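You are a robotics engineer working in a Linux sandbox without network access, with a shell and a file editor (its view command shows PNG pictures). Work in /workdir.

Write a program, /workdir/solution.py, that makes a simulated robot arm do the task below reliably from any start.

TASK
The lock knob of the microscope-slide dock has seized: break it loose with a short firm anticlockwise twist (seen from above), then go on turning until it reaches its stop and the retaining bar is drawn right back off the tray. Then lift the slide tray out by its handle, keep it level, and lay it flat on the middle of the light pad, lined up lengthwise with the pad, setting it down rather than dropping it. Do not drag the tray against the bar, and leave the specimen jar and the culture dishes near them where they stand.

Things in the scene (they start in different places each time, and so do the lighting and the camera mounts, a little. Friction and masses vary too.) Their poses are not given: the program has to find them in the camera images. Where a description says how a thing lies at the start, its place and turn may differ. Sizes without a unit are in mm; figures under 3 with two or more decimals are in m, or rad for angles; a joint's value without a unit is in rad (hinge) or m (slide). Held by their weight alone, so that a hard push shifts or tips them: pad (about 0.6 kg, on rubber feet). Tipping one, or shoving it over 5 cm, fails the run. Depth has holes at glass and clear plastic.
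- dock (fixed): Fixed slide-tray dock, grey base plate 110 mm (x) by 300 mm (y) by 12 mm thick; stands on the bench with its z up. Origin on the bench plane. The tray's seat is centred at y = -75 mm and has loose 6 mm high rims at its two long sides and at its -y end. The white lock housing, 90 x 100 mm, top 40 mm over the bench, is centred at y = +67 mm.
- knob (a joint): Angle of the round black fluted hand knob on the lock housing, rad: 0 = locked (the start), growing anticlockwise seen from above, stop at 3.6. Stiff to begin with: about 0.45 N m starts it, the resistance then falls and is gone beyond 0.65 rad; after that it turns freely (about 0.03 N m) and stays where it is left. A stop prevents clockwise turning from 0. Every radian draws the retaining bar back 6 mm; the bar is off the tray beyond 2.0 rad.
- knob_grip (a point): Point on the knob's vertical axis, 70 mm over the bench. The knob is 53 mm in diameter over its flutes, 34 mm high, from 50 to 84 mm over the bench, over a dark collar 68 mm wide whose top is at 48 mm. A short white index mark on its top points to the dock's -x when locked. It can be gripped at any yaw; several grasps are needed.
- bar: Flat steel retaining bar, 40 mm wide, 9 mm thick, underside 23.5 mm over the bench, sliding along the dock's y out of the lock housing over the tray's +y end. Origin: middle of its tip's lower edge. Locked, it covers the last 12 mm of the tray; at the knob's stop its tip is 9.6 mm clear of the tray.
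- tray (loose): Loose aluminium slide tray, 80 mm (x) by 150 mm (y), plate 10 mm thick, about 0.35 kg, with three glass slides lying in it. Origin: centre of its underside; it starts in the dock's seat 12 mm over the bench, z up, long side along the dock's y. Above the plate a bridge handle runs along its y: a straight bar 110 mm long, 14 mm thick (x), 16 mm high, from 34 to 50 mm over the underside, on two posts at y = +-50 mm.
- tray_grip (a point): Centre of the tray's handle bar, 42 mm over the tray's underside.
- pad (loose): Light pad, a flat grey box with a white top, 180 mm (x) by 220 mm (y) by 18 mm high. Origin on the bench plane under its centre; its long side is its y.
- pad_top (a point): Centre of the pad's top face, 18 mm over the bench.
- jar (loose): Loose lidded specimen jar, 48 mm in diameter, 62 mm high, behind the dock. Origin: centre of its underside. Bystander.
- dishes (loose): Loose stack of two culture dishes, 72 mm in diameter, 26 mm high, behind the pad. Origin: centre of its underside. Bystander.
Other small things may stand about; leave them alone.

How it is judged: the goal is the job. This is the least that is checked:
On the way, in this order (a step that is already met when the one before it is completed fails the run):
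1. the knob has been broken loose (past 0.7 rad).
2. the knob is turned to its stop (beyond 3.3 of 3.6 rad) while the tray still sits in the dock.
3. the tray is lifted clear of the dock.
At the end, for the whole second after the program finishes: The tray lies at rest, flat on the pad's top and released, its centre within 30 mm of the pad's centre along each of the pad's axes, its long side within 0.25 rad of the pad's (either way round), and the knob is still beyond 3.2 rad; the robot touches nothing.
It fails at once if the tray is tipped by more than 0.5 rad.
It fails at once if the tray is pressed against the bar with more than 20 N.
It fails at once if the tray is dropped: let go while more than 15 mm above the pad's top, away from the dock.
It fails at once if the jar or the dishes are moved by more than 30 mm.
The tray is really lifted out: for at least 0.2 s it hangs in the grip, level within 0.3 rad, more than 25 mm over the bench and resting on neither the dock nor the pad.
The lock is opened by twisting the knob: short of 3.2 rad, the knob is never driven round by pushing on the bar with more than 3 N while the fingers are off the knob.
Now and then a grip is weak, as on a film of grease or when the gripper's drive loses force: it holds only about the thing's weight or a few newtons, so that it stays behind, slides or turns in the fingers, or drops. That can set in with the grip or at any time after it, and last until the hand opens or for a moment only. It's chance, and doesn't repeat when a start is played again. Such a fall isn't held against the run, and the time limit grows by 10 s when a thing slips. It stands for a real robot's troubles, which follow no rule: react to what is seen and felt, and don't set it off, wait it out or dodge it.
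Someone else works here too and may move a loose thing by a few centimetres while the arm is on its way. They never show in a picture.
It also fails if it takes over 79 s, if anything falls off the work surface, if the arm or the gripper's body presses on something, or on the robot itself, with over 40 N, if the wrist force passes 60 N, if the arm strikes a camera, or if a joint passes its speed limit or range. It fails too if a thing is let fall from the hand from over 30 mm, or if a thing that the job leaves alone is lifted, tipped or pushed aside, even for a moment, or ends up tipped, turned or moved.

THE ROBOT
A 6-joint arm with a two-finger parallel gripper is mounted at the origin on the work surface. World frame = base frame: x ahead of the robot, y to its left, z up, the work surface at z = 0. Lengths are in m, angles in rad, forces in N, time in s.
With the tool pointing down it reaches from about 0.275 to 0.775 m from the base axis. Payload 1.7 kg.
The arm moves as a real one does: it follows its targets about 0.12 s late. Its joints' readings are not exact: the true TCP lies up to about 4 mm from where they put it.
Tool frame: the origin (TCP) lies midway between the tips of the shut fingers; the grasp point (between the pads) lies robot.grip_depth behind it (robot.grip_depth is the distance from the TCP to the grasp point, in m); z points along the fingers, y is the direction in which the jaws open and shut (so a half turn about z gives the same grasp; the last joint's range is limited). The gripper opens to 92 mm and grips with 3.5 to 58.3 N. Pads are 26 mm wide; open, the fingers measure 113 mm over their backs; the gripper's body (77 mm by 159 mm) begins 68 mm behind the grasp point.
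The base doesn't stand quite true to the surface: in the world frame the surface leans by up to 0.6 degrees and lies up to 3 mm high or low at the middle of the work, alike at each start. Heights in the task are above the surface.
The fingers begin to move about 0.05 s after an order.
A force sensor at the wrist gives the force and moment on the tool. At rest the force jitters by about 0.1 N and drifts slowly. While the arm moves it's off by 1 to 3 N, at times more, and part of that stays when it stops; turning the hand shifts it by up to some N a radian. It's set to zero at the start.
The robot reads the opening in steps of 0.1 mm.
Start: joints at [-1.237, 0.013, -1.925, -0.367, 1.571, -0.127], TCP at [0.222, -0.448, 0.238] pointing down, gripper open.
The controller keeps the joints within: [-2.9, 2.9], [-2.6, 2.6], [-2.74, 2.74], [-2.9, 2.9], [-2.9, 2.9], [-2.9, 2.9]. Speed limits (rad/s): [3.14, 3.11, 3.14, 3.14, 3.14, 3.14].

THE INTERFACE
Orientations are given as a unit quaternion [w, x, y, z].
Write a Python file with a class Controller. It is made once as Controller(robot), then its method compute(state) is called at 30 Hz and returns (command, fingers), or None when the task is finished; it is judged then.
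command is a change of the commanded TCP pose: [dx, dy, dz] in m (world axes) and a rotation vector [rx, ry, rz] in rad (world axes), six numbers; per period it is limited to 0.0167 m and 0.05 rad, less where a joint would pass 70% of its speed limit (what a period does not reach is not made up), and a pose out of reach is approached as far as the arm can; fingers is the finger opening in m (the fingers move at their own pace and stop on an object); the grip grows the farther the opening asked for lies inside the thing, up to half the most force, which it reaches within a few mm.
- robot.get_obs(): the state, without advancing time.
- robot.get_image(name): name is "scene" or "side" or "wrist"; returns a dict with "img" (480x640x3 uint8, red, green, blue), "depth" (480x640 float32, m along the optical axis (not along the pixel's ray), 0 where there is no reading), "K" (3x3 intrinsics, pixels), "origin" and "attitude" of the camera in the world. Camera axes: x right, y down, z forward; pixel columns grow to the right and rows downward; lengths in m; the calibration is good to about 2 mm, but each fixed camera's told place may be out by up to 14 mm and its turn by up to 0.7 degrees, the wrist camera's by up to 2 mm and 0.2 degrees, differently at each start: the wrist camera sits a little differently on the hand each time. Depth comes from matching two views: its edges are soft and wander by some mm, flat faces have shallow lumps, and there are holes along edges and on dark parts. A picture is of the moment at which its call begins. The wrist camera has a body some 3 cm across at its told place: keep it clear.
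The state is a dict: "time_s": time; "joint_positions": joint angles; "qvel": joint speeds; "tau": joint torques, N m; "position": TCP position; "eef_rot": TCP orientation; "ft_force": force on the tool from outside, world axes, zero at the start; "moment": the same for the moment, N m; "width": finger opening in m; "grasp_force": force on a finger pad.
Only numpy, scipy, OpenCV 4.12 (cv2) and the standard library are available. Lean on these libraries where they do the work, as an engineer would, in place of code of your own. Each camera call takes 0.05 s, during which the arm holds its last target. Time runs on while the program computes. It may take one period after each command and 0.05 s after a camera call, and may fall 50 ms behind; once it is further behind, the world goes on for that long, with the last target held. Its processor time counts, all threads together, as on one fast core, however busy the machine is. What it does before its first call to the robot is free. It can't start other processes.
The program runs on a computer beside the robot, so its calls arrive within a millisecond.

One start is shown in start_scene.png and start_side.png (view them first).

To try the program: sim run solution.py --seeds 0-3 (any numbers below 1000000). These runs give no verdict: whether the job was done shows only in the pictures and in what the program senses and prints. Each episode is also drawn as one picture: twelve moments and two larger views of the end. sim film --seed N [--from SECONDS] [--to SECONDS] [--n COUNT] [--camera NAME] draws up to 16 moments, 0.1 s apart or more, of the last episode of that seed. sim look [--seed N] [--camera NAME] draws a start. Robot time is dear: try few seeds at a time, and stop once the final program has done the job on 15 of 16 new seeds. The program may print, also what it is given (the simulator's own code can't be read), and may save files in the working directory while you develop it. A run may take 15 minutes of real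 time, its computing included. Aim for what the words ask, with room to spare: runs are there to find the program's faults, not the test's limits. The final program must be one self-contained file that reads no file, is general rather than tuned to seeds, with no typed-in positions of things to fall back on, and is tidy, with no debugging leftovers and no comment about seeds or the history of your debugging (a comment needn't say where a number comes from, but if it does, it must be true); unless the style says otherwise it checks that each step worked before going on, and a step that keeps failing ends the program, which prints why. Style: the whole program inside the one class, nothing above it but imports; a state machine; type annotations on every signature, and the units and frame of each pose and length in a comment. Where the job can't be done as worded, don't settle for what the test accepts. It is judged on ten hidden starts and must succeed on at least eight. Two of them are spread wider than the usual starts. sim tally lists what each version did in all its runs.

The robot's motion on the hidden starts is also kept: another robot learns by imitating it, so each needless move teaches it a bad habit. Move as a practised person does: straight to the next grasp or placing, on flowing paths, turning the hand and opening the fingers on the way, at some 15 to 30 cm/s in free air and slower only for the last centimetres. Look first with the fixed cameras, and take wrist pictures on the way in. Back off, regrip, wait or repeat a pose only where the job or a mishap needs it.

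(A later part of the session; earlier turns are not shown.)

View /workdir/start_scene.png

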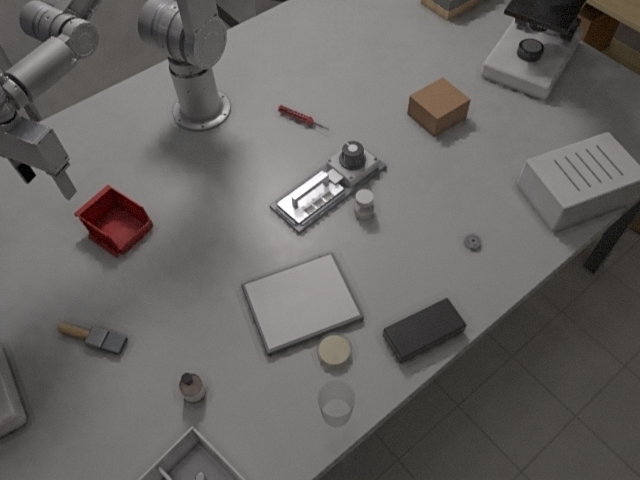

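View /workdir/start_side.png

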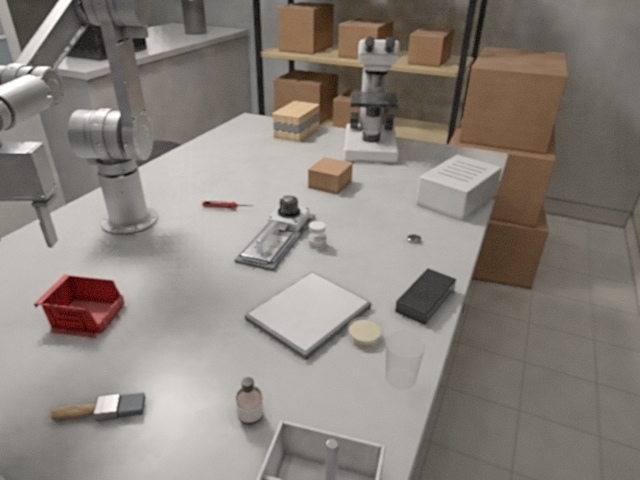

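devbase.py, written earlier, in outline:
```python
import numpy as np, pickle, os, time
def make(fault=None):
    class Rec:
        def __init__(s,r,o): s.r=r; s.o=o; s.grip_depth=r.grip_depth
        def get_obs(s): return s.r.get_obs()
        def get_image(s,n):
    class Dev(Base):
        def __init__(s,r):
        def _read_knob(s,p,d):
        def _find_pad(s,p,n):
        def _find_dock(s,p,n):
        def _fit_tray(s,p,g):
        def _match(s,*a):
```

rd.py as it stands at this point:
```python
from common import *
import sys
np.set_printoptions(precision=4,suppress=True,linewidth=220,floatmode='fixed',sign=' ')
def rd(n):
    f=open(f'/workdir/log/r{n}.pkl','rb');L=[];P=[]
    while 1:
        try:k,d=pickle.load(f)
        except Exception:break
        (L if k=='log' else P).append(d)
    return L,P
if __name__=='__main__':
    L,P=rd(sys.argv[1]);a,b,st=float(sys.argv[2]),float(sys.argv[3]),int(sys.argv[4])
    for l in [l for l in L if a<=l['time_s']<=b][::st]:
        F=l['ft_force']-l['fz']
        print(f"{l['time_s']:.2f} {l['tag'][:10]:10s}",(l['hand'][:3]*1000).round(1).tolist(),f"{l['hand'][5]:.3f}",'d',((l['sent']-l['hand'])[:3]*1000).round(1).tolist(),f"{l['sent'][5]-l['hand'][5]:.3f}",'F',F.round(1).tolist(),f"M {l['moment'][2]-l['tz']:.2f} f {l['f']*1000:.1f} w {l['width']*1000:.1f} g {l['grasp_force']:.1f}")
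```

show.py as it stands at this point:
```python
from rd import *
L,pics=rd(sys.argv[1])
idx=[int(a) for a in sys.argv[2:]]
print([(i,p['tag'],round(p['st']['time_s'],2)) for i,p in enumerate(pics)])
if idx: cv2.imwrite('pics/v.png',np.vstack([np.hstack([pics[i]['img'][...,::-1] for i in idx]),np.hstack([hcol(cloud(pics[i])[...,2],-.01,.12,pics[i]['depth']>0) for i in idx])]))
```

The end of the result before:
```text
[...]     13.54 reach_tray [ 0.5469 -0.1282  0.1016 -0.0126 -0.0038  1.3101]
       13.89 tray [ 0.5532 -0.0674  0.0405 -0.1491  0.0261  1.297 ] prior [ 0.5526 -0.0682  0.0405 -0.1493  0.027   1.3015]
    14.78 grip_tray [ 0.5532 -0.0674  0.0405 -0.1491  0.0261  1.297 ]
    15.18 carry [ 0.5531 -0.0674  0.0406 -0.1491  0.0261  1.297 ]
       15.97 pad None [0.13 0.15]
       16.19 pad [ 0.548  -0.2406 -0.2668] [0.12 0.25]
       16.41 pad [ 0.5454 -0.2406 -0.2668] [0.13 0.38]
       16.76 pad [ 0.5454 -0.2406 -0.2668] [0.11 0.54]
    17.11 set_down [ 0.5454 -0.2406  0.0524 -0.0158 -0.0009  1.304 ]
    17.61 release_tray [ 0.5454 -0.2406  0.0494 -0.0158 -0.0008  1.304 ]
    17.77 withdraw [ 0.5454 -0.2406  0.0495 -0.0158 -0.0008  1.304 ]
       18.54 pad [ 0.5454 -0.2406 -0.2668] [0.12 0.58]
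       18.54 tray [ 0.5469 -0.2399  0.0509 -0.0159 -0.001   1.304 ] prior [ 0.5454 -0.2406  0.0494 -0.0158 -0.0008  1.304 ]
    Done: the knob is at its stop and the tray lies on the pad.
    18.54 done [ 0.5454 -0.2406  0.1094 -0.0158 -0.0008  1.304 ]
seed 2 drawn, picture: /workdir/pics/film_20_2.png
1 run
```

```bash
cd /workdir; cat > f2.py <<'E'
import sys; sys.path.insert(0,'/workdir')
import devbase, numpy as np
def fault(s,st,out):
    m=s.mem
    # no hold during the first twist and late in the second; tray let go just as it leaves the dock
    if s.state=='turn_knob' and s.last!='turn_knob': m['k']=m.get('k',0)+1
    if s.state=='turn_knob' and (m['k']==1 or (m['k']==2 and s.hand[5]-s.locked_yaw>2.95)): return out[0],0.056
    if s.state=='carry' and 'd' not in m and np.linalg.norm(s.hand[:2]-s.pickup[:2])>.008: m['d']=st['time_s']
    if 'd' in m and st['time_s']-m['d']<.1: return out[0],0.02
    return out
class Controller(devbase.make(fault)): pass
E
sim run f2.py --seeds 7,3; sim film --seed 2 --from 12.4 --to 16.5 --n 12 --camera side
```

```text
seed 7: ran (24.32 s)
  peaks (forces smoothed over 0.04 s; joint_speed as a share of its limit): {'wrist_N': 52.29, 'joint_speed': 0.47}
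  printed:
    log 8
       0.00 dock [ 0.406  -0.08   -0.1816] [0.35 0.9 ]
       0.00 pad [0.6258 0.1736 0.2152] [0.18 1.  ]
    0.00 reach_knob [ 0.2223 -0.4475  0.2379  0.0012  0.0004 -1.1102]
       1.63 dock [ 0.4128 -0.0906 -0.1556] [0.21 0.78]
       1.63 knob [ 0.4144 -0.0862] -0.001 hand -1.93
       2.08 dock [ 0.414  -0.0868 -0.1416] [0.21 0.8 ]
       2.08 knob [ 0.4152 -0.0856] 0.002 hand -2.183
    2.77 grip_knob [ 0.4152 -0.0856  0.0608 -0.0131 -0.0032 -2.2108]
    3.37 turn_knob [ 0.4138 -0.0852  0.0627 -0.0131 -0.0032 -2.2106]
       4.17 knob [ 0.4148 -0.0852] 0.019 hand 0.436
    4.17 release_knob [ 0.4138 -0.0852  0.0626 -0.0131 -0.0032 -1.6707]
       4.35 knob [ 0.4148 -0.0852] 0.019 hand 0.114
    4.3 s: the knob does not reach its stop; trying again.
    4.35 rewind [ 0.4138 -0.0852  0.0624 -0.0131 -0.0032 -1.6707]
    4.43 grip_knob [ 0.4139 -0.0852  0.0623 -0.0131 -0.0032 -1.6707]
    4.90 turn_knob [ 0.415  -0.0852  0.0607 -0.0131 -0.0032 -1.6705]
       5.70 knob [ 0.4148 -0.086 ] 0.438 hand 0.455
       6.72 knob [ 0.4148 -0.0856] 1.608 hand 1.596
    7.10 release_knob [ 0.4148 -0.0871  0.0597 -0.0131 -0.0032  0.5546]
       7.23 knob [ 0.4152 -0.0856] 2.166 hand 2.212
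    7.2 s: the knob does not reach its stop; trying again.
    7.23 rewind [ 0.4148 -0.0871  0.0597 -0.0131 -0.0032  0.5546]
    7.32 grip_knob [ 0.4148 -0.087   0.0598 -0.0131 -0.0032  0.5546]
    7.78 turn_knob [ 0.4152 -0.0857  0.0606 -0.0131 -0.0032  0.5549]
       8.58 knob [ 0.4148 -0.0856] 2.76 hand 2.772
    9.50 release_knob [ 0.4128 -0.0859  0.0599 -0.0131 -0.0032  2.0095]
       9.63 knob [ 0.4148 -0.0856] 3.615 hand 3.606
    9.63 reach_tray [ 0.4128 -0.0859  0.0602 -0.0131 -0.0032  2.0095]
       10.65 tray [ 0.3918 -0.2256  0.0453 -0.0184  0.0002  1.4091] prior [ 0.3948 -0.2262  0.0455 -0.0131 -0.0032  1.4292]
    11.47 grip_tray [ 0.3918 -0.2256  0.0453 -0.0184  0.0002  1.4091]
    11.87 carry [ 0.3917 -0.2257  0.0455 -0.0184  0.0002  1.4091]
    13.1 s: the tray slips out of the grip; trying again.
    13.13 find_tray [ 0.4429 -0.1384  0.1409 -0.0184  0.0002  1.4914]
       13.37 tray None prior [ 0.406  -0.1664  0.0646 -0.017  -0.0005  1.4668]
    13.4 s: the tray cannot be found; trying again.
       14.25 tray None prior [ 0.4102 -0.1652  0.0726 -0.0172 -0.0006  1.5372]
    14.2 s: the tray cannot be found; trying again.
       15.10 tray None prior [ 0.4088 -0.1812  0.073  -0.0174 -0.0005  1.5428]
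    15.1 s: the tray cannot be found; trying again.
       15.98 tray [ 0.4059 -0.2065  0.0621  0.1437 -0.0297  1.5369] prior [ 0.406  -0.2042  0.0654 -0.0173 -0.0007  1.4692]
    15.98 reach_tray [ 0.4427 -0.1388  0.3198 -0.0176  0.      1.4917]
       17.07 tray [ 0.4042 -0.2033  0.0619  0.1408 -0.0351  1.5031] prior [ 0.4059 -0.2065  0.0621  0.1437 -0.0297  1.5369]
    17.92 grip_tray [ 0.4042 -0.2033  0.0619  0.1408 -0.0351  1.5031]
    18.32 carry [ 0.4041 -0.2035  0.0621  0.1408 -0.0351  1.5031]
       20.45 pad [0.6342 0.1682 0.1912] [0.1  0.66]
       20.77 pad [0.6356 0.1662 0.2052] [0.12 0.6 ]
       21.05 pad [0.6342 0.1662 0.2052] [0.11 0.53]
    21.60 set_down [ 0.6356  0.1662  0.0496 -0.0134 -0.0037  1.776 ]
    22.07 release_tray [ 0.6356  0.1662  0.0469 -0.0134 -0.0037  1.776 ]
    22.23 withdraw [ 0.6356  0.1662  0.047  -0.0134 -0.0037  1.776 ]
       22.97 pad [0.6342 0.1676 0.1912] [0.13 0.59]
       22.97 tray [ 0.6368  0.1667  0.0473 -0.0131 -0.0037  1.7799] prior [ 0.6356  0.1662  0.0469 -0.0134 -0.0037  1.776 ]
    Done: the knob is at its stop and the tray lies on the pad.
    22.97 done [ 0.6356  0.1662  0.1068 -0.0134 -0.0037  1.776 ]
seed 3: ran (23.84 s, 0.11 s of it while the program computed)
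  peaks (forces smoothed over 0.04 s; joint_speed as a share of its limit): {'wrist_N': 28.1, 'joint_speed': 0.46}
  printed:
    log 7
       0.00 dock [ 0.4714 -0.2054  0.0044] [0.34 0.91]
       0.00 pad [ 0.4258  0.2518 -0.2108] [0.2  0.99]
    0.00 reach_knob [ 0.2223 -0.4475  0.2379  0.0012  0.0004 -1.1102]
       1.51 dock [ 0.4658 -0.2064  0.0524] [0.22 0.78]
       1.51 knob None None hand -1.753
       1.93 dock [ 0.4674 -0.204   0.0524] [0.21 0.81]
       1.93 knob [ 0.467 -0.202] 0.017 hand -1.99
    2.61 grip_knob [ 0.467  -0.202   0.0617 -0.0159 -0.0028 -2.0248]
    3.17 turn_knob [ 0.4655 -0.2015  0.0638 -0.0159 -0.0028 -2.0246]
       3.98 knob [ 0.4666 -0.2016] 0.017 hand 0.436
    3.98 release_knob [ 0.4656 -0.2016  0.064  -0.0159 -0.0028 -1.4847]
       4.16 knob [ 0.4666 -0.2016] 0.017 hand 0.112
    4.2 s: the knob does not reach its stop; trying again.
    4.16 rewind [ 0.4657 -0.2016  0.0638 -0.0159 -0.0028 -1.4847]
    4.24 grip_knob [ 0.4658 -0.2016  0.0636 -0.0159 -0.0028 -1.4847]
    4.71 turn_knob [ 0.4667 -0.2015  0.0618 -0.0159 -0.0028 -1.4845]
       5.51 knob [ 0.4662 -0.2016] 0.471 hand 0.453
       6.53 knob [ 0.4666 -0.2016] 1.623 hand 1.629
       7.54 knob [ 0.467 -0.202] 2.932 hand 2.916
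    9.29 release_knob [ 0.4657 -0.2049  0.0611 -0.0159 -0.0028  2.1697]
       9.43 knob [ 0.4666 -0.2016] 3.089 hand 3.7
    9.4 s: the knob does not reach its stop; trying again.
    9.43 rewind [ 0.4657 -0.2049  0.0611 -0.0159 -0.0028  2.1642]
    10.47 grip_knob [ 0.4666 -0.2016  0.0617 -0.0159 -0.0028  1.6613]
    10.94 turn_knob [ 0.4667 -0.2016  0.0617 -0.0159 -0.0028  1.6616]
    11.97 release_knob [ 0.4664 -0.2024  0.0613 -0.0159 -0.0028  2.187 ]
       12.11 knob [ 0.4666 -0.2016] 3.613 hand 3.614
    12.11 reach_tray [ 0.4664 -0.2024  0.0615 -0.0159 -0.0028  2.187 ]
       13.12 tray [ 0.4728 -0.3432  0.0465 -0.0184  0.0031  1.6271] prior [ 0.474  -0.3434  0.047  -0.0159 -0.0028  1.6232]
    13.91 grip_tray [ 0.4728 -0.3432  0.0465 -0.0184  0.0031  1.6271]
    14.31 carry [ 0.4727 -0.3431  0.0466 -0.0184  0.0031  1.6271]
    15.5 s: the tray slips out of the grip; trying again.
    15.54 find_tray [ 0.4654 -0.2505  0.142  -0.0184  0.0031  1.5855]
       15.78 tray [ 0.4751 -0.3102  0.0659  0.2189 -0.0604  1.6742] prior [ 0.4674 -0.2744  0.0737 -0.0184  0.0031  1.7168]
    15.78 reach_tray [ 0.4654 -0.2508  0.1419 -0.0173  0.0028  1.5859]
       16.23 tray [ 0.4749 -0.3107  0.0656  0.2187 -0.0626  1.6725] prior [ 0.4751 -0.3102  0.0659  0.2189 -0.0604  1.6742]
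    17.01 grip_tray [ 0.4749 -0.3107  0.0656  0.2187 -0.0626  1.6725]
    17.41 carry [ 0.4749 -0.3107  0.0656  0.2187 -0.0626  1.6725]
       20.01 pad [ 0.4232  0.2574 -0.1728] [0.11 0.49]
       20.36 pad [ 0.4246  0.2568 -0.1988] [0.12 0.66]
       20.64 pad [ 0.4232  0.2556 -0.1988] [0.11 0.54]
    21.12 set_down [ 0.4246  0.2568  0.0497 -0.0093 -0.0014  1.372 ]
    21.59 release_tray [ 0.4246  0.2568  0.047  -0.0093 -0.0014  1.372 ]
    21.76 withdraw [ 0.4246  0.2568  0.0471 -0.0093 -0.0014  1.372 ]
       22.49 pad [ 0.4246  0.2556 -0.1868] [0.12 0.58]
       22.49 tray [ 0.4255  0.2564  0.0474 -0.0094 -0.0013  1.3706] prior [ 0.4246  0.2568  0.047  -0.0093 -0.0014  1.372 ]
    Done: the knob is at its stop and the tray lies on the pad.
    22.49 done [ 0.4246  0.2568  0.107  -0.0093 -0.0014  1.372 ]
seed 3 drawn, picture: /workdir/pics/film_22_3.png
seed 7 drawn, picture: /workdir/pics/film_22_7.png
2 run
picture: /workdir/pics/part_1_2.png
```

```bash
cd /workdir; python3 rd.py 8 2.9 3.5 1; python3 rd.py 8 4.4 7.3 2;  python3 rd.py 8 7.5 9.7 2; python3 rd.py 8 17.7 18.9 2; python3 show.py 8 12 13 15
```

View /workdir/pics/v.png

```text
2.90 grip_knob  [415.3, -86.3, 61.9] -2.211 d [-0.2, 0.7, -1.1] 0.001 F [-0.7, 0.3, 0.2] M -0.01 f 56.0 w 59.5 g 0.0
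2.93 grip_knob  [415.5, -86.2, 62.0] -2.211 d [-0.3, 0.7, -1.2] 0.000 F [-0.6, 0.2, 0.5] M -0.01 f 55.0 w 58.2 g 0.0
2.97 grip_knob  [415.6, -86.2, 62.0] -2.211 d [-0.4, 0.6, -1.2] 0.000 F [-0.5, 0.1, 0.4] M -0.00 f 54.0 w 57.4 g 0.0
3.00 grip_knob  [415.6, -86.2, 62.1] -2.211 d [-0.5, 0.6, -1.3] 0.000 F [-0.4, 0.0, 0.5] M -0.01 f 53.0 w 56.4 g 0.0
3.03 grip_knob  [415.6, -86.1, 62.1] -2.211 d [-0.5, 0.6, -1.3] 0.000 F [-0.5, 0.2, 0.4] M -0.01 f 52.0 w 55.4 g 0.0
3.07 grip_knob  [415.7, -86.1, 62.1] -2.211 d [-0.5, 0.5, -1.3] 0.000 F [-0.4, 0.1, 0.5] M -0.01 f 51.0 w 54.4 g 0.0
3.10 grip_knob  [415.6, -86.1, 62.1] -2.211 d [-0.5, 0.5, -1.3] 0.000 F [-0.5, 0.1, 0.2] M -0.00 f 50.0 w 53.4 g 0.0
3.13 grip_knob  [415.4, -85.8, 61.9] -2.211 d [-0.5, 0.3, -0.9] -0.000 F [-13.0, 5.2, 11.3] M 0.06 f 50.0 w 52.5 g 6.7
3.17 grip_knob  [415.2, -85.6, 61.7] -2.210 d [-0.5, 0.2, -0.4] -0.000 F [-11.9, 4.4, 18.9] M 0.06 f 50.0 w 51.6 g 28.7
3.20 grip_knob  [415.2, -85.6, 61.8] -2.210 d [-0.7, 0.2, -0.2] -0.000 F [-12.2, 3.1, 15.8] M 0.04 f 50.0 w 51.6 g 29.1
3.23 grip_knob  [415.2, -85.6, 61.8] -2.210 d [-0.9, 0.2, 0.1] -0.000 F [-11.1, 2.7, 15.9] M 0.05 f 50.0 w 51.6 g 29.1
3.27 grip_knob  [415.2, -85.6, 61.8] -2.210 d [-1.0, 0.3, 0.4] -0.000 F [-10.3, 2.5, 16.2] M 0.05 f 50.0 w 51.6 g 29.1
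3.30 grip_knob  [415.1, -85.6, 61.8] -2.210 d [-1.2, 0.3, 0.6] -0.000 F [-9.4, 2.1, 16.4] M 0.06 f 50.0 w 51.6 g 29.1
3.33 grip_knob  [415.1, -85.5, 61.8] -2.210 d [-1.3, 0.3, 0.8] -0.000 F [-7.2, 1.3, 12.7] M 0.05 f 50.0 w 51.6 g 29.1
3.37 turn_knob  [415.1, -85.5, 61.9] -2.210 d [-1.2, 0.3, 0.8] -0.000 F [-1.3, -1.0, 3.4] M 0.08 f 44.0 w 51.6 g 29.1
3.40 turn_knob  [415.0, -85.5, 62.0] -2.210 d [-1.0, 0.2, 0.6] 0.001 F [7.3, -4.2, -6.5] M 0.10 f 44.0 w 51.6 g 29.1
3.43 turn_knob  [414.9, -85.4, 62.0] -2.210 d [-0.9, 0.1, 0.5] 0.004 F [-0.4, -0.4, 0.5] M -0.01 f 44.0 w 52.6 g 0.2
3.47 turn_knob  [414.5, -85.3, 61.9] -2.210 d [-0.6, 0.0, 0.6] 0.009 F [-0.5, 0.3, 0.2] M -0.01 f 44.0 w 54.3 g 0.0
3.50 turn_knob  [414.1, -85.2, 61.8] -2.210 d [-0.2, -0.1, 0.8] 0.018 F [-0.7, 0.3, 0.2] M 0.00 f 44.0 w 55.1 g 0.0
4.43 grip_knob  [413.7, -85.0, 62.6] -1.674 d [0.2, -0.2, -0.3] 0.003 F [0.0, 0.0, 0.0] M 0.00 f 72.0 w 69.5 g 0.0
4.50 grip_knob  [413.8, -85.0, 62.6] -1.672 d [0.4, -0.2, -0.8] 0.001 F [-0.2, 0.0, -0.3] M -0.00 f 57.0 w 71.3 g 0.0
4.57 grip_knob  [413.8, -85.0, 62.6] -1.671 d [0.7, -0.2, -1.4] 0.000 F [-0.1, 0.0, 0.1] M -0.02 f 57.0 w 66.1 g 0.0
4.63 grip_knob  [413.8, -85.0, 62.6] -1.671 d [0.9, -0.2, -1.7] 0.000 F [-0.2, 0.0, -0.0] M -0.01 f 56.0 w 59.2 g 0.0
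4.70 grip_knob  [414.0, -85.1, 62.7] -1.671 d [0.8, -0.1, -2.0] 0.000 F [-0.0, -0.1, 0.3] M -0.01 f 54.0 w 57.2 g 0.0
4.77 grip_knob  [414.1, -85.2, 62.2] -1.671 d [0.7, -0.0, -1.5] 0.000 F [-0.4, 0.4, 0.0] M -0.00 f 52.0 w 55.4 g 0.0
4.83 grip_knob  [414.0, -85.2, 61.6] -1.671 d [0.8, -0.0, -0.8] 0.000 F [4.9, -0.3, 1.7] M 0.02 f 50.0 w 53.4 g 2.3
4.90 turn_knob  [414.7, -85.4, 61.7] -1.671 d [0.3, 0.2, -1.0] 0.000 F [3.4, 2.0, -1.6] M -0.00 f 44.0 w 51.6 g 29.0
4.97 turn_knob  [414.8, -85.4, 61.6] -1.671 d [0.1, 0.4, -0.6] 0.004 F [-3.6, 4.2, 10.2] M -0.02 f 44.0 w 51.6 g 29.1
5.03 turn_knob  [414.8, -85.4, 61.6] -1.670 d [-0.1, 0.5, -0.3] 0.018 F [-4.8, 2.8, 9.9] M -0.06 f 44.0 w 51.6 g 29.1
5.10 turn_knob  [414.8, -85.4, 61.6] -1.665 d [-0.2, 0.6, 0.0] 0.043 F [-5.0, 2.7, 10.0] M -0.06 f 44.0 w 51.6 g 29.1
5.17 turn_knob  [414.8, -85.4, 61.6] -1.651 d [-0.4, 0.6, 0.4] 0.074 F [-5.4, 2.0, 9.5] M -0.08 f 44.0 w 51.6 g 29.1
5.23 turn_knob  [414.8, -85.4, 61.6] -1.625 d [-0.6, 0.7, 0.8] 0.104 F [-7.9, 4.2, 12.4] M -0.64 f 44.0 w 51.6 g 29.1
5.30 turn_knob  [414.7, -85.4, 61.6] -1.583 d [-0.7, 0.8, 1.0] 0.122 F [-3.3, 1.1, 5.8] M -0.57 f 44.0 w 51.6 g 29.1
5.37 turn_knob  [414.5, -85.3, 61.8] -1.532 d [-0.4, 0.7, 0.8] 0.131 F [8.1, -2.3, -7.4] M -0.48 f 44.0 w 51.6 g 29.1
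5.43 turn_knob  [414.4, -85.3, 61.8] -1.475 d [0.1, 0.6, 0.3] 0.134 F [11.7, -3.4, -12.0] M -0.37 f 44.0 w 51.6 g 29.1
5.50 turn_knob  [414.4, -85.3, 61.8] -1.416 d [0.5, 0.5, -0.0] 0.135 F [9.7, -2.4, -9.9] M -0.28 f 44.0 w 51.6 g 29.1
5.57 turn_knob  [414.4, -85.4, 61.8] -1.356 d [0.8, 0.5, -0.3] 0.135 F [8.1, -1.7, -9.7] M -0.17 f 44.0 w 51.6 g 29.1
5.63 turn_knob  [414.4, -85.4, 61.8] -1.296 d [1.0, 0.5, -0.6] 0.135 F [6.4, -2.0, -8.5] M -0.06 f 44.0 w 51.6 g 29.1
5.70 turn_knob  [414.4, -85.4, 61.7] -1.235 d [1.1, 0.5, -0.6] 0.154 F [-0.0, -0.2, 1.5] M 0.03 f 44.0 w 51.6 g 29.1
5.82 turn_knob  [414.5, -85.5, 61.6] -1.147 d [0.6, 0.7, 0.0] 0.145 F [-13.2, 3.8, 15.4] M 0.12 f 44.0 w 51.6 g 29.1
5.88 turn_knob  [414.5, -85.6, 61.6] -1.086 d [0.1, 0.9, 0.6] 0.156 F [-13.1, 4.1, 16.0] M 0.17 f 44.0 w 51.6 g 29.1
5.95 turn_knob  [414.5, -85.6, 61.6] -1.018 d [-0.3, 1.0, 1.0] 0.167 F [-13.8, 4.0, 13.7] M -0.09 f 44.0 w 51.6 g 29.1
6.02 turn_knob  [414.4, -85.6, 61.6] -0.945 d [-0.7, 1.1, 1.4] 0.176 F [-12.1, 2.8, 9.8] M -0.09 f 44.0 w 51.6 g 29.1
6.08 turn_knob  [414.2, -85.5, 61.8] -0.868 d [-0.5, 1.0, 1.1] 0.182 F [3.2, -3.3, -8.7] M -0.06 f 44.0 w 51.6 g 29.1
6.15 turn_knob  [414.1, -85.5, 61.9] -0.787 d [-0.0, 0.8, 0.4] 0.185 F [11.9, -6.2, -19.9] M -0.03 f 44.0 w 51.6 g 29.1
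6.22 turn_knob  [414.1, -85.5, 61.9] -0.705 d [0.4, 0.6, -0.2] 0.186 F [10.6, -6.7, -19.2] M -0.04 f 44.0 w 51.6 g 29.1
6.28 turn_knob  [414.0, -85.6, 61.9] -0.621 d [0.7, 0.4, -0.8] 0.186 F [9.3, -7.5, -17.6] M -0.02 f 44.0 w 51.6 g 29.1
6.35 turn_knob  [414.1, -85.6, 61.8] -0.538 d [0.9, 0.3, -1.1] 0.186 F [3.9, -5.7, -8.6] M -0.05 f 44.0 w 51.6 g 29.1
6.42 turn_knob  [414.3, -85.8, 61.6] -0.454 d [0.4, 0.3, -0.8] 0.186 F [-11.6, -0.5, 10.0] M -0.09 f 44.0 w 51.6 g 29.1
6.48 turn_knob  [414.4, -85.9, 61.6] -0.371 d [-0.3, 0.5, -0.1] 0.185 F [-21.4, 3.0, 19.9] M -0.10 f 44.0 w 51.6 g 29.1
6.55 turn_knob  [414.3, -85.9, 61.6] -0.287 d [-1.0, 0.6, 0.5] 0.185 F [-19.9, 1.7, 19.1] M -0.09 f 44.0 w 51.6 g 29.1
6.62 turn_knob  [414.3, -85.9, 61.6] -0.203 d [-1.5, 0.6, 1.1] 0.185 F [-14.1, -1.2, 17.7] M -0.08 f 44.0 w 51.6 g 29.1
6.68 turn_knob  [414.0, -85.9, 61.8] -0.120 d [-1.3, 0.4, 0.9] 0.184 F [2.5, -7.5, -9.0] M -0.05 f 44.0 w 51.6 g 29.1
6.80 turn_knob  [413.8, -85.9, 61.9] 0.012 d [-0.8, 0.2, 0.3] 0.150 F [19.1, -13.7, -27.0] M 0.01 f 44.0 w 51.6 g 29.1
6.87 turn_knob  [413.8, -86.0, 61.9] 0.074 d [-0.2, -0.1, -0.5] 0.186 F [20.0, -12.9, -27.7] M -0.00 f 44.0 w 51.6 g 29.1
6.93 turn_knob  [413.8, -86.1, 62.0] 0.154 d [0.5, -0.5, -1.6] 0.204 F [20.6, -12.5, -28.7] M 0.01 f 44.0 w 51.6 g 29.1
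7.00 turn_knob  [414.0, -86.2, 61.8] 0.245 d [1.0, -0.8, -2.3] 0.211 F [11.3, -8.2, -15.6] M -0.02 f 44.0 w 51.6 g 29.1
7.07 turn_knob  [414.4, -86.3, 61.5] 0.341 d [0.4, -0.8, -1.9] 0.214 F [-18.7, 2.0, 21.7] M -0.07 f 44.0 w 51.6 g 29.1
7.13 release_kn [414.6, -86.3, 61.3] 0.438 d [0.2, -0.8, -1.7] 0.116 F [-4.8, 1.1, 4.9] M -0.02 f 72.0 w 51.6 g 29.2
7.20 release_kn [414.8, -85.9, 61.1] 0.508 d [0.0, -1.2, -1.5] 0.047 F [30.7, -5.1, -38.3] M 0.14 f 72.0 w 52.6 g 0.0
7.52 grip_knob  [415.1, -86.1, 60.4] 0.556 d [0.0, 0.2, 0.2] -0.002 F [-0.3, -0.1, -0.1] M 0.01 f 56.0 w 59.2 g 0.0
7.58 grip_knob  [415.2, -86.1, 60.4] 0.556 d [-0.0, 0.4, 0.3] -0.002 F [-0.2, -0.2, -0.1] M 0.01 f 54.0 w 57.2 g 0.0
7.65 grip_knob  [414.9, -86.0, 60.1] 0.556 d [0.2, 0.3, 0.6] -0.002 F [0.1, 0.0, -0.4] M 0.00 f 52.0 w 55.4 g 0.0
7.72 grip_knob  [414.7, -85.9, 59.9] 0.556 d [0.4, 0.2, 0.8] -0.002 F [-0.0, -0.1, -0.2] M 0.01 f 50.0 w 53.4 g 0.0
7.78 turn_knob  [414.8, -85.9, 59.9] 0.556 d [0.4, 0.2, 0.7] -0.001 F [2.4, -5.1, -4.3] M 0.03 f 44.0 w 51.6 g 29.3
7.85 turn_knob  [414.8, -85.9, 59.9] 0.556 d [0.5, 0.1, 0.5] 0.005 F [2.9, -5.3, -6.4] M 0.04 f 44.0 w 51.6 g 29.1
7.92 turn_knob  [414.7, -86.0, 59.9] 0.555 d [0.7, -0.1, 0.3] 0.024 F [4.0, -4.9, -7.5] M 0.05 f 44.0 w 51.6 g 29.1
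7.98 turn_knob  [414.8, -86.0, 59.9] 0.562 d [0.8, -0.2, 0.0] 0.060 F [3.3, -2.8, -7.0] M -0.03 f 44.0 w 51.6 g 29.1
8.05 turn_knob  [414.8, -86.0, 59.9] 0.583 d [0.9, -0.2, -0.2] 0.103 F [2.4, -2.0, -7.3] M -0.04 f 44.0 w 51.6 g 29.1
8.12 turn_knob  [414.8, -86.0, 59.9] 0.622 d [0.9, -0.3, -0.5] 0.142 F [1.7, -1.4, -7.8] M -0.05 f 44.0 w 51.6 g 29.1
8.18 turn_knob  [414.8, -86.0, 59.9] 0.679 d [1.0, -0.3, -0.7] 0.167 F [1.1, -1.1, -8.3] M -0.05 f 44.0 w 51.6 g 29.1
8.25 turn_knob  [414.8, -86.0, 59.9] 0.751 d [1.0, -0.4, -0.9] 0.179 F [0.6, -2.0, -6.1] M -0.05 f 44.0 w 51.6 g 29.1
8.32 turn_knob  [414.8, -86.0, 59.8] 0.829 d [0.8, -0.4, -0.9] 0.184 F [-5.7, 1.0, 1.8] M -0.05 f 44.0 w 51.6 g 29.1
8.38 turn_knob  [414.9, -86.0, 59.8] 0.911 d [0.5, -0.3, -0.7] 0.185 F [-10.0, 2.4, 5.9] M -0.07 f 44.0 w 51.6 g 29.1
8.45 turn_knob  [414.9, -86.0, 59.8] 0.994 d [0.2, -0.2, -0.4] 0.186 F [-10.2, 3.1, 7.1] M -0.07 f 44.0 w 51.6 g 29.1
8.52 turn_knob  [414.9, -86.0, 59.8] 1.077 d [-0.2, -0.1, -0.2] 0.186 F [-11.4, 2.9, 8.2] M -0.06 f 44.0 w 51.6 g 29.1
8.58 turn_knob  [414.8, -86.0, 59.8] 1.160 d [-0.4, -0.0, 0.0] 0.193 F [-11.0, 3.0, 9.0] M -0.05 f 44.0 w 51.6 g 29.1
8.70 turn_knob  [414.8, -86.0, 59.8] 1.278 d [-0.7, 0.0, 0.2] 0.173 F [-9.9, 1.2, 7.7] M -0.07 f 44.0 w 51.6 g 29.1
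8.77 turn_knob  [414.8, -86.0, 59.9] 1.350 d [-0.9, 0.0, 0.4] 0.200 F [-5.2, -1.2, 1.3] M -0.06 f 44.0 w 51.6 g 29.1
8.83 turn_knob  [414.7, -86.0, 59.9] 1.436 d [-1.0, -0.0, 0.2] 0.212 F [2.6, -1.4, -9.1] M -0.06 f 44.0 w 51.6 g 29.1
8.90 turn_knob  [414.6, -86.0, 60.0] 1.529 d [-0.7, -0.1, -0.3] 0.216 F [7.4, -2.9, -14.3] M -0.04 f 44.0 w 51.6 g 29.1
8.97 turn_knob  [414.6, -86.0, 60.0] 1.625 d [-0.4, -0.2, -0.8] 0.214 F [7.5, -1.4, -13.8] M -0.05 f 44.0 w 51.6 g 29.1
9.03 turn_knob  [414.6, -86.0, 60.0] 1.722 d [-0.2, -0.2, -1.3] 0.181 F [6.6, -2.0, -13.7] M -0.04 f 44.0 w 51.6 g 29.1
9.10 turn_knob  [414.6, -86.0, 60.0] 1.809 d [0.0, -0.3, -1.7] 0.137 F [6.7, -2.5, -14.6] M -0.03 f 44.0 w 51.6 g 29.1
9.17 turn_knob  [414.7, -86.0, 59.9] 1.876 d [0.1, -0.3, -1.9] 0.093 F [0.9, -0.9, -4.2] M -0.04 f 44.0 w 51.6 g 29.1
9.23 turn_knob  [414.8, -86.1, 59.8] 1.924 d [-0.4, -0.2, -1.5] 0.057 F [-13.3, 2.8, 11.3] M -0.04 f 44.0 w 51.6 g 29.1
9.30 turn_knob  [414.9, -86.1, 59.7] 1.954 d [-1.0, -0.1, -1.0] 0.035 F [-17.9, 4.2, 16.4] M -0.04 f 44.0 w 51.6 g 29.1
9.37 turn_knob  [414.8, -86.1, 59.7] 1.973 d [-1.5, 0.1, -0.4] 0.025 F [-15.5, 3.3, 17.1] M -0.06 f 44.0 w 51.6 g 29.1
9.43 turn_knob  [414.8, -86.1, 59.7] 1.985 d [-1.9, 0.1, 0.1] 0.021 F [-12.2, 2.5, 14.3] M -0.03 f 44.0 w 51.6 g 29.1
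9.50 release_kn [414.6, -86.0, 59.9] 1.994 d [-1.8, 0.1, -0.0] 0.015 F [0.0, 0.0, 0.0] M 0.00 f 44.0 w 51.6 g 29.1
9.57 release_kn [414.5, -86.0, 60.1] 1.999 d [-1.7, 0.0, -0.1] 0.011 F [14.5, -1.9, -16.6] M -0.81 f 72.0 w 51.6 g 29.1
9.63 reach_tray [414.5, -86.1, 60.4] 2.006 d [-1.7, 0.2, -0.3] 0.003 F [0.0, 0.0, 0.0] M 0.00 f 72.0 w 57.4 g 0.0
17.72 reach_tray [404.0, -206.5, 74.9] 1.503 d [0.1, 2.9, -11.1] 0.000 F [0.7, -0.3, -0.5] M 0.00 f 44.0 w 44.0 g 0.0
17.78 reach_tray [404.1, -205.6, 70.0] 1.503 d [0.1, 2.2, -7.7] 0.001 F [0.9, 0.5, -1.0] M 0.01 f 26.0 w 44.0 g 0.0
17.85 reach_tray [403.9, -204.7, 66.1] 1.503 d [0.2, 1.4, -4.2] 0.001 F [0.1, -0.1, -1.6] M 0.00 f 26.0 w 38.2 g 0.0
17.92 grip_tray  [403.8, -204.1, 63.7] 1.503 d [0.3, 0.8, -1.8] 0.000 F [0.0, 0.0, 0.0] M 0.00 f 26.0 w 29.2 g 0.0
17.98 grip_tray  [404.0, -203.9, 62.9] 1.503 d [0.2, 0.5, -0.9] 0.000 F [-0.3, -0.8, 0.6] M -0.00 f 18.0 w 26.8 g 0.0
18.05 grip_tray  [404.3, -203.9, 63.0] 1.503 d [-0.1, 0.5, -1.0] 0.000 F [-0.1, -0.7, 0.8] M -0.01 f 18.0 w 21.7 g 0.0
18.12 grip_tray  [404.4, -203.9, 63.1] 1.503 d [-0.3, 0.5, -1.1] -0.000 F [-0.5, -0.6, 0.5] M 0.01 f 16.0 w 18.9 g 0.0
18.18 grip_tray  [404.4, -203.9, 63.1] 1.503 d [-0.3, 0.5, -1.1] -0.000 F [-0.4, -0.8, 0.5] M -0.00 f 14.0 w 17.3 g 0.0
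18.25 grip_tray  [404.4, -203.9, 63.1] 1.503 d [-0.4, 0.5, -1.1] -0.000 F [-1.7, -0.5, 1.1] M 0.02 f 12.0 w 15.4 g 0.7
18.32 carry      [404.4, -203.9, 63.1] 1.503 d [-0.4, 0.4, -1.0] -0.000 F [0.0, 0.0, 0.0] M 0.00 f 5.0 w 13.8 g 29.2
18.38 carry      [404.4, -203.9, 63.1] 1.503 d [-0.4, 0.4, -0.7] -0.000 F [-0.0, 0.1, 0.2] M 0.01 f 5.0 w 13.8 g 29.2
18.45 carry      [404.4, -203.9, 63.1] 1.503 d [-0.4, 0.4, 0.6] -0.000 F [-0.1, 0.1, 0.2] M -0.01 f 5.0 w 13.8 g 29.1
18.52 carry      [404.4, -203.9, 63.1] 1.503 d [-0.4, 0.4, 3.4] -0.000 F [-0.0, 0.1, 0.2] M -0.01 f 5.0 w 13.8 g 29.2
18.58 carry      [404.2, -203.7, 63.0] 1.503 d [-0.1, 0.2, 8.5] 0.000 F [0.9, -1.2, 2.5] M -0.06 f 5.0 w 13.8 g 29.2
18.65 carry      [402.8, -202.4, 63.5] 1.502 d [1.3, -1.0, 15.3] 0.001 F [0.9, 1.2, -5.4] M -0.03 f 5.0 w 13.8 g 29.1
18.72 carry      [401.5, -201.7, 66.9] 1.502 d [2.6, -1.7, 21.0] 0.001 F [-1.0, 0.8, -6.1] M -0.02 f 5.0 w 13.8 g 29.1
18.78 carry      [401.3, -201.7, 73.8] 1.501 d [2.7, -1.8, 24.3] 0.002 F [-0.1, 0.8, -5.5] M -0.03 f 5.0 w 13.8 g 29.2
18.85 carry      [401.4, -201.8, 82.6] 1.502 d [2.7, -1.6, 26.0] 0.001 F [1.7, 0.7, -3.3] M -0.04 f 5.0 w 13.8 g 29.1
[(0, 'survey', 0.0), (1, 'survey', 0.0), (2, 'reach_knob', 1.63), (3, 'reach_knob', 2.08), (4, 'turn_knob', 4.17), (5, 'release_knob', 4.35), (6, 'turn_knob', 5.7), (7, 'turn_knob', 6.72), (8, 'release_knob', 7.23), (9, 'turn_knob', 8.58), (10, 'release_knob', 9.63), (11, 'reach_tray', 10.65), (12, 'find_tray', 13.37), (13, 'find_tray', 14.25), (14, 'find_tray', 15.1), (15, 'find_tray', 15.98), (16, 'reach_tray', 17.07), (17, 'carry', 20.45), (18, 'carry', 20.77), (19, 'carry', 21.05), (20, 'withdraw', 22.97)]
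```

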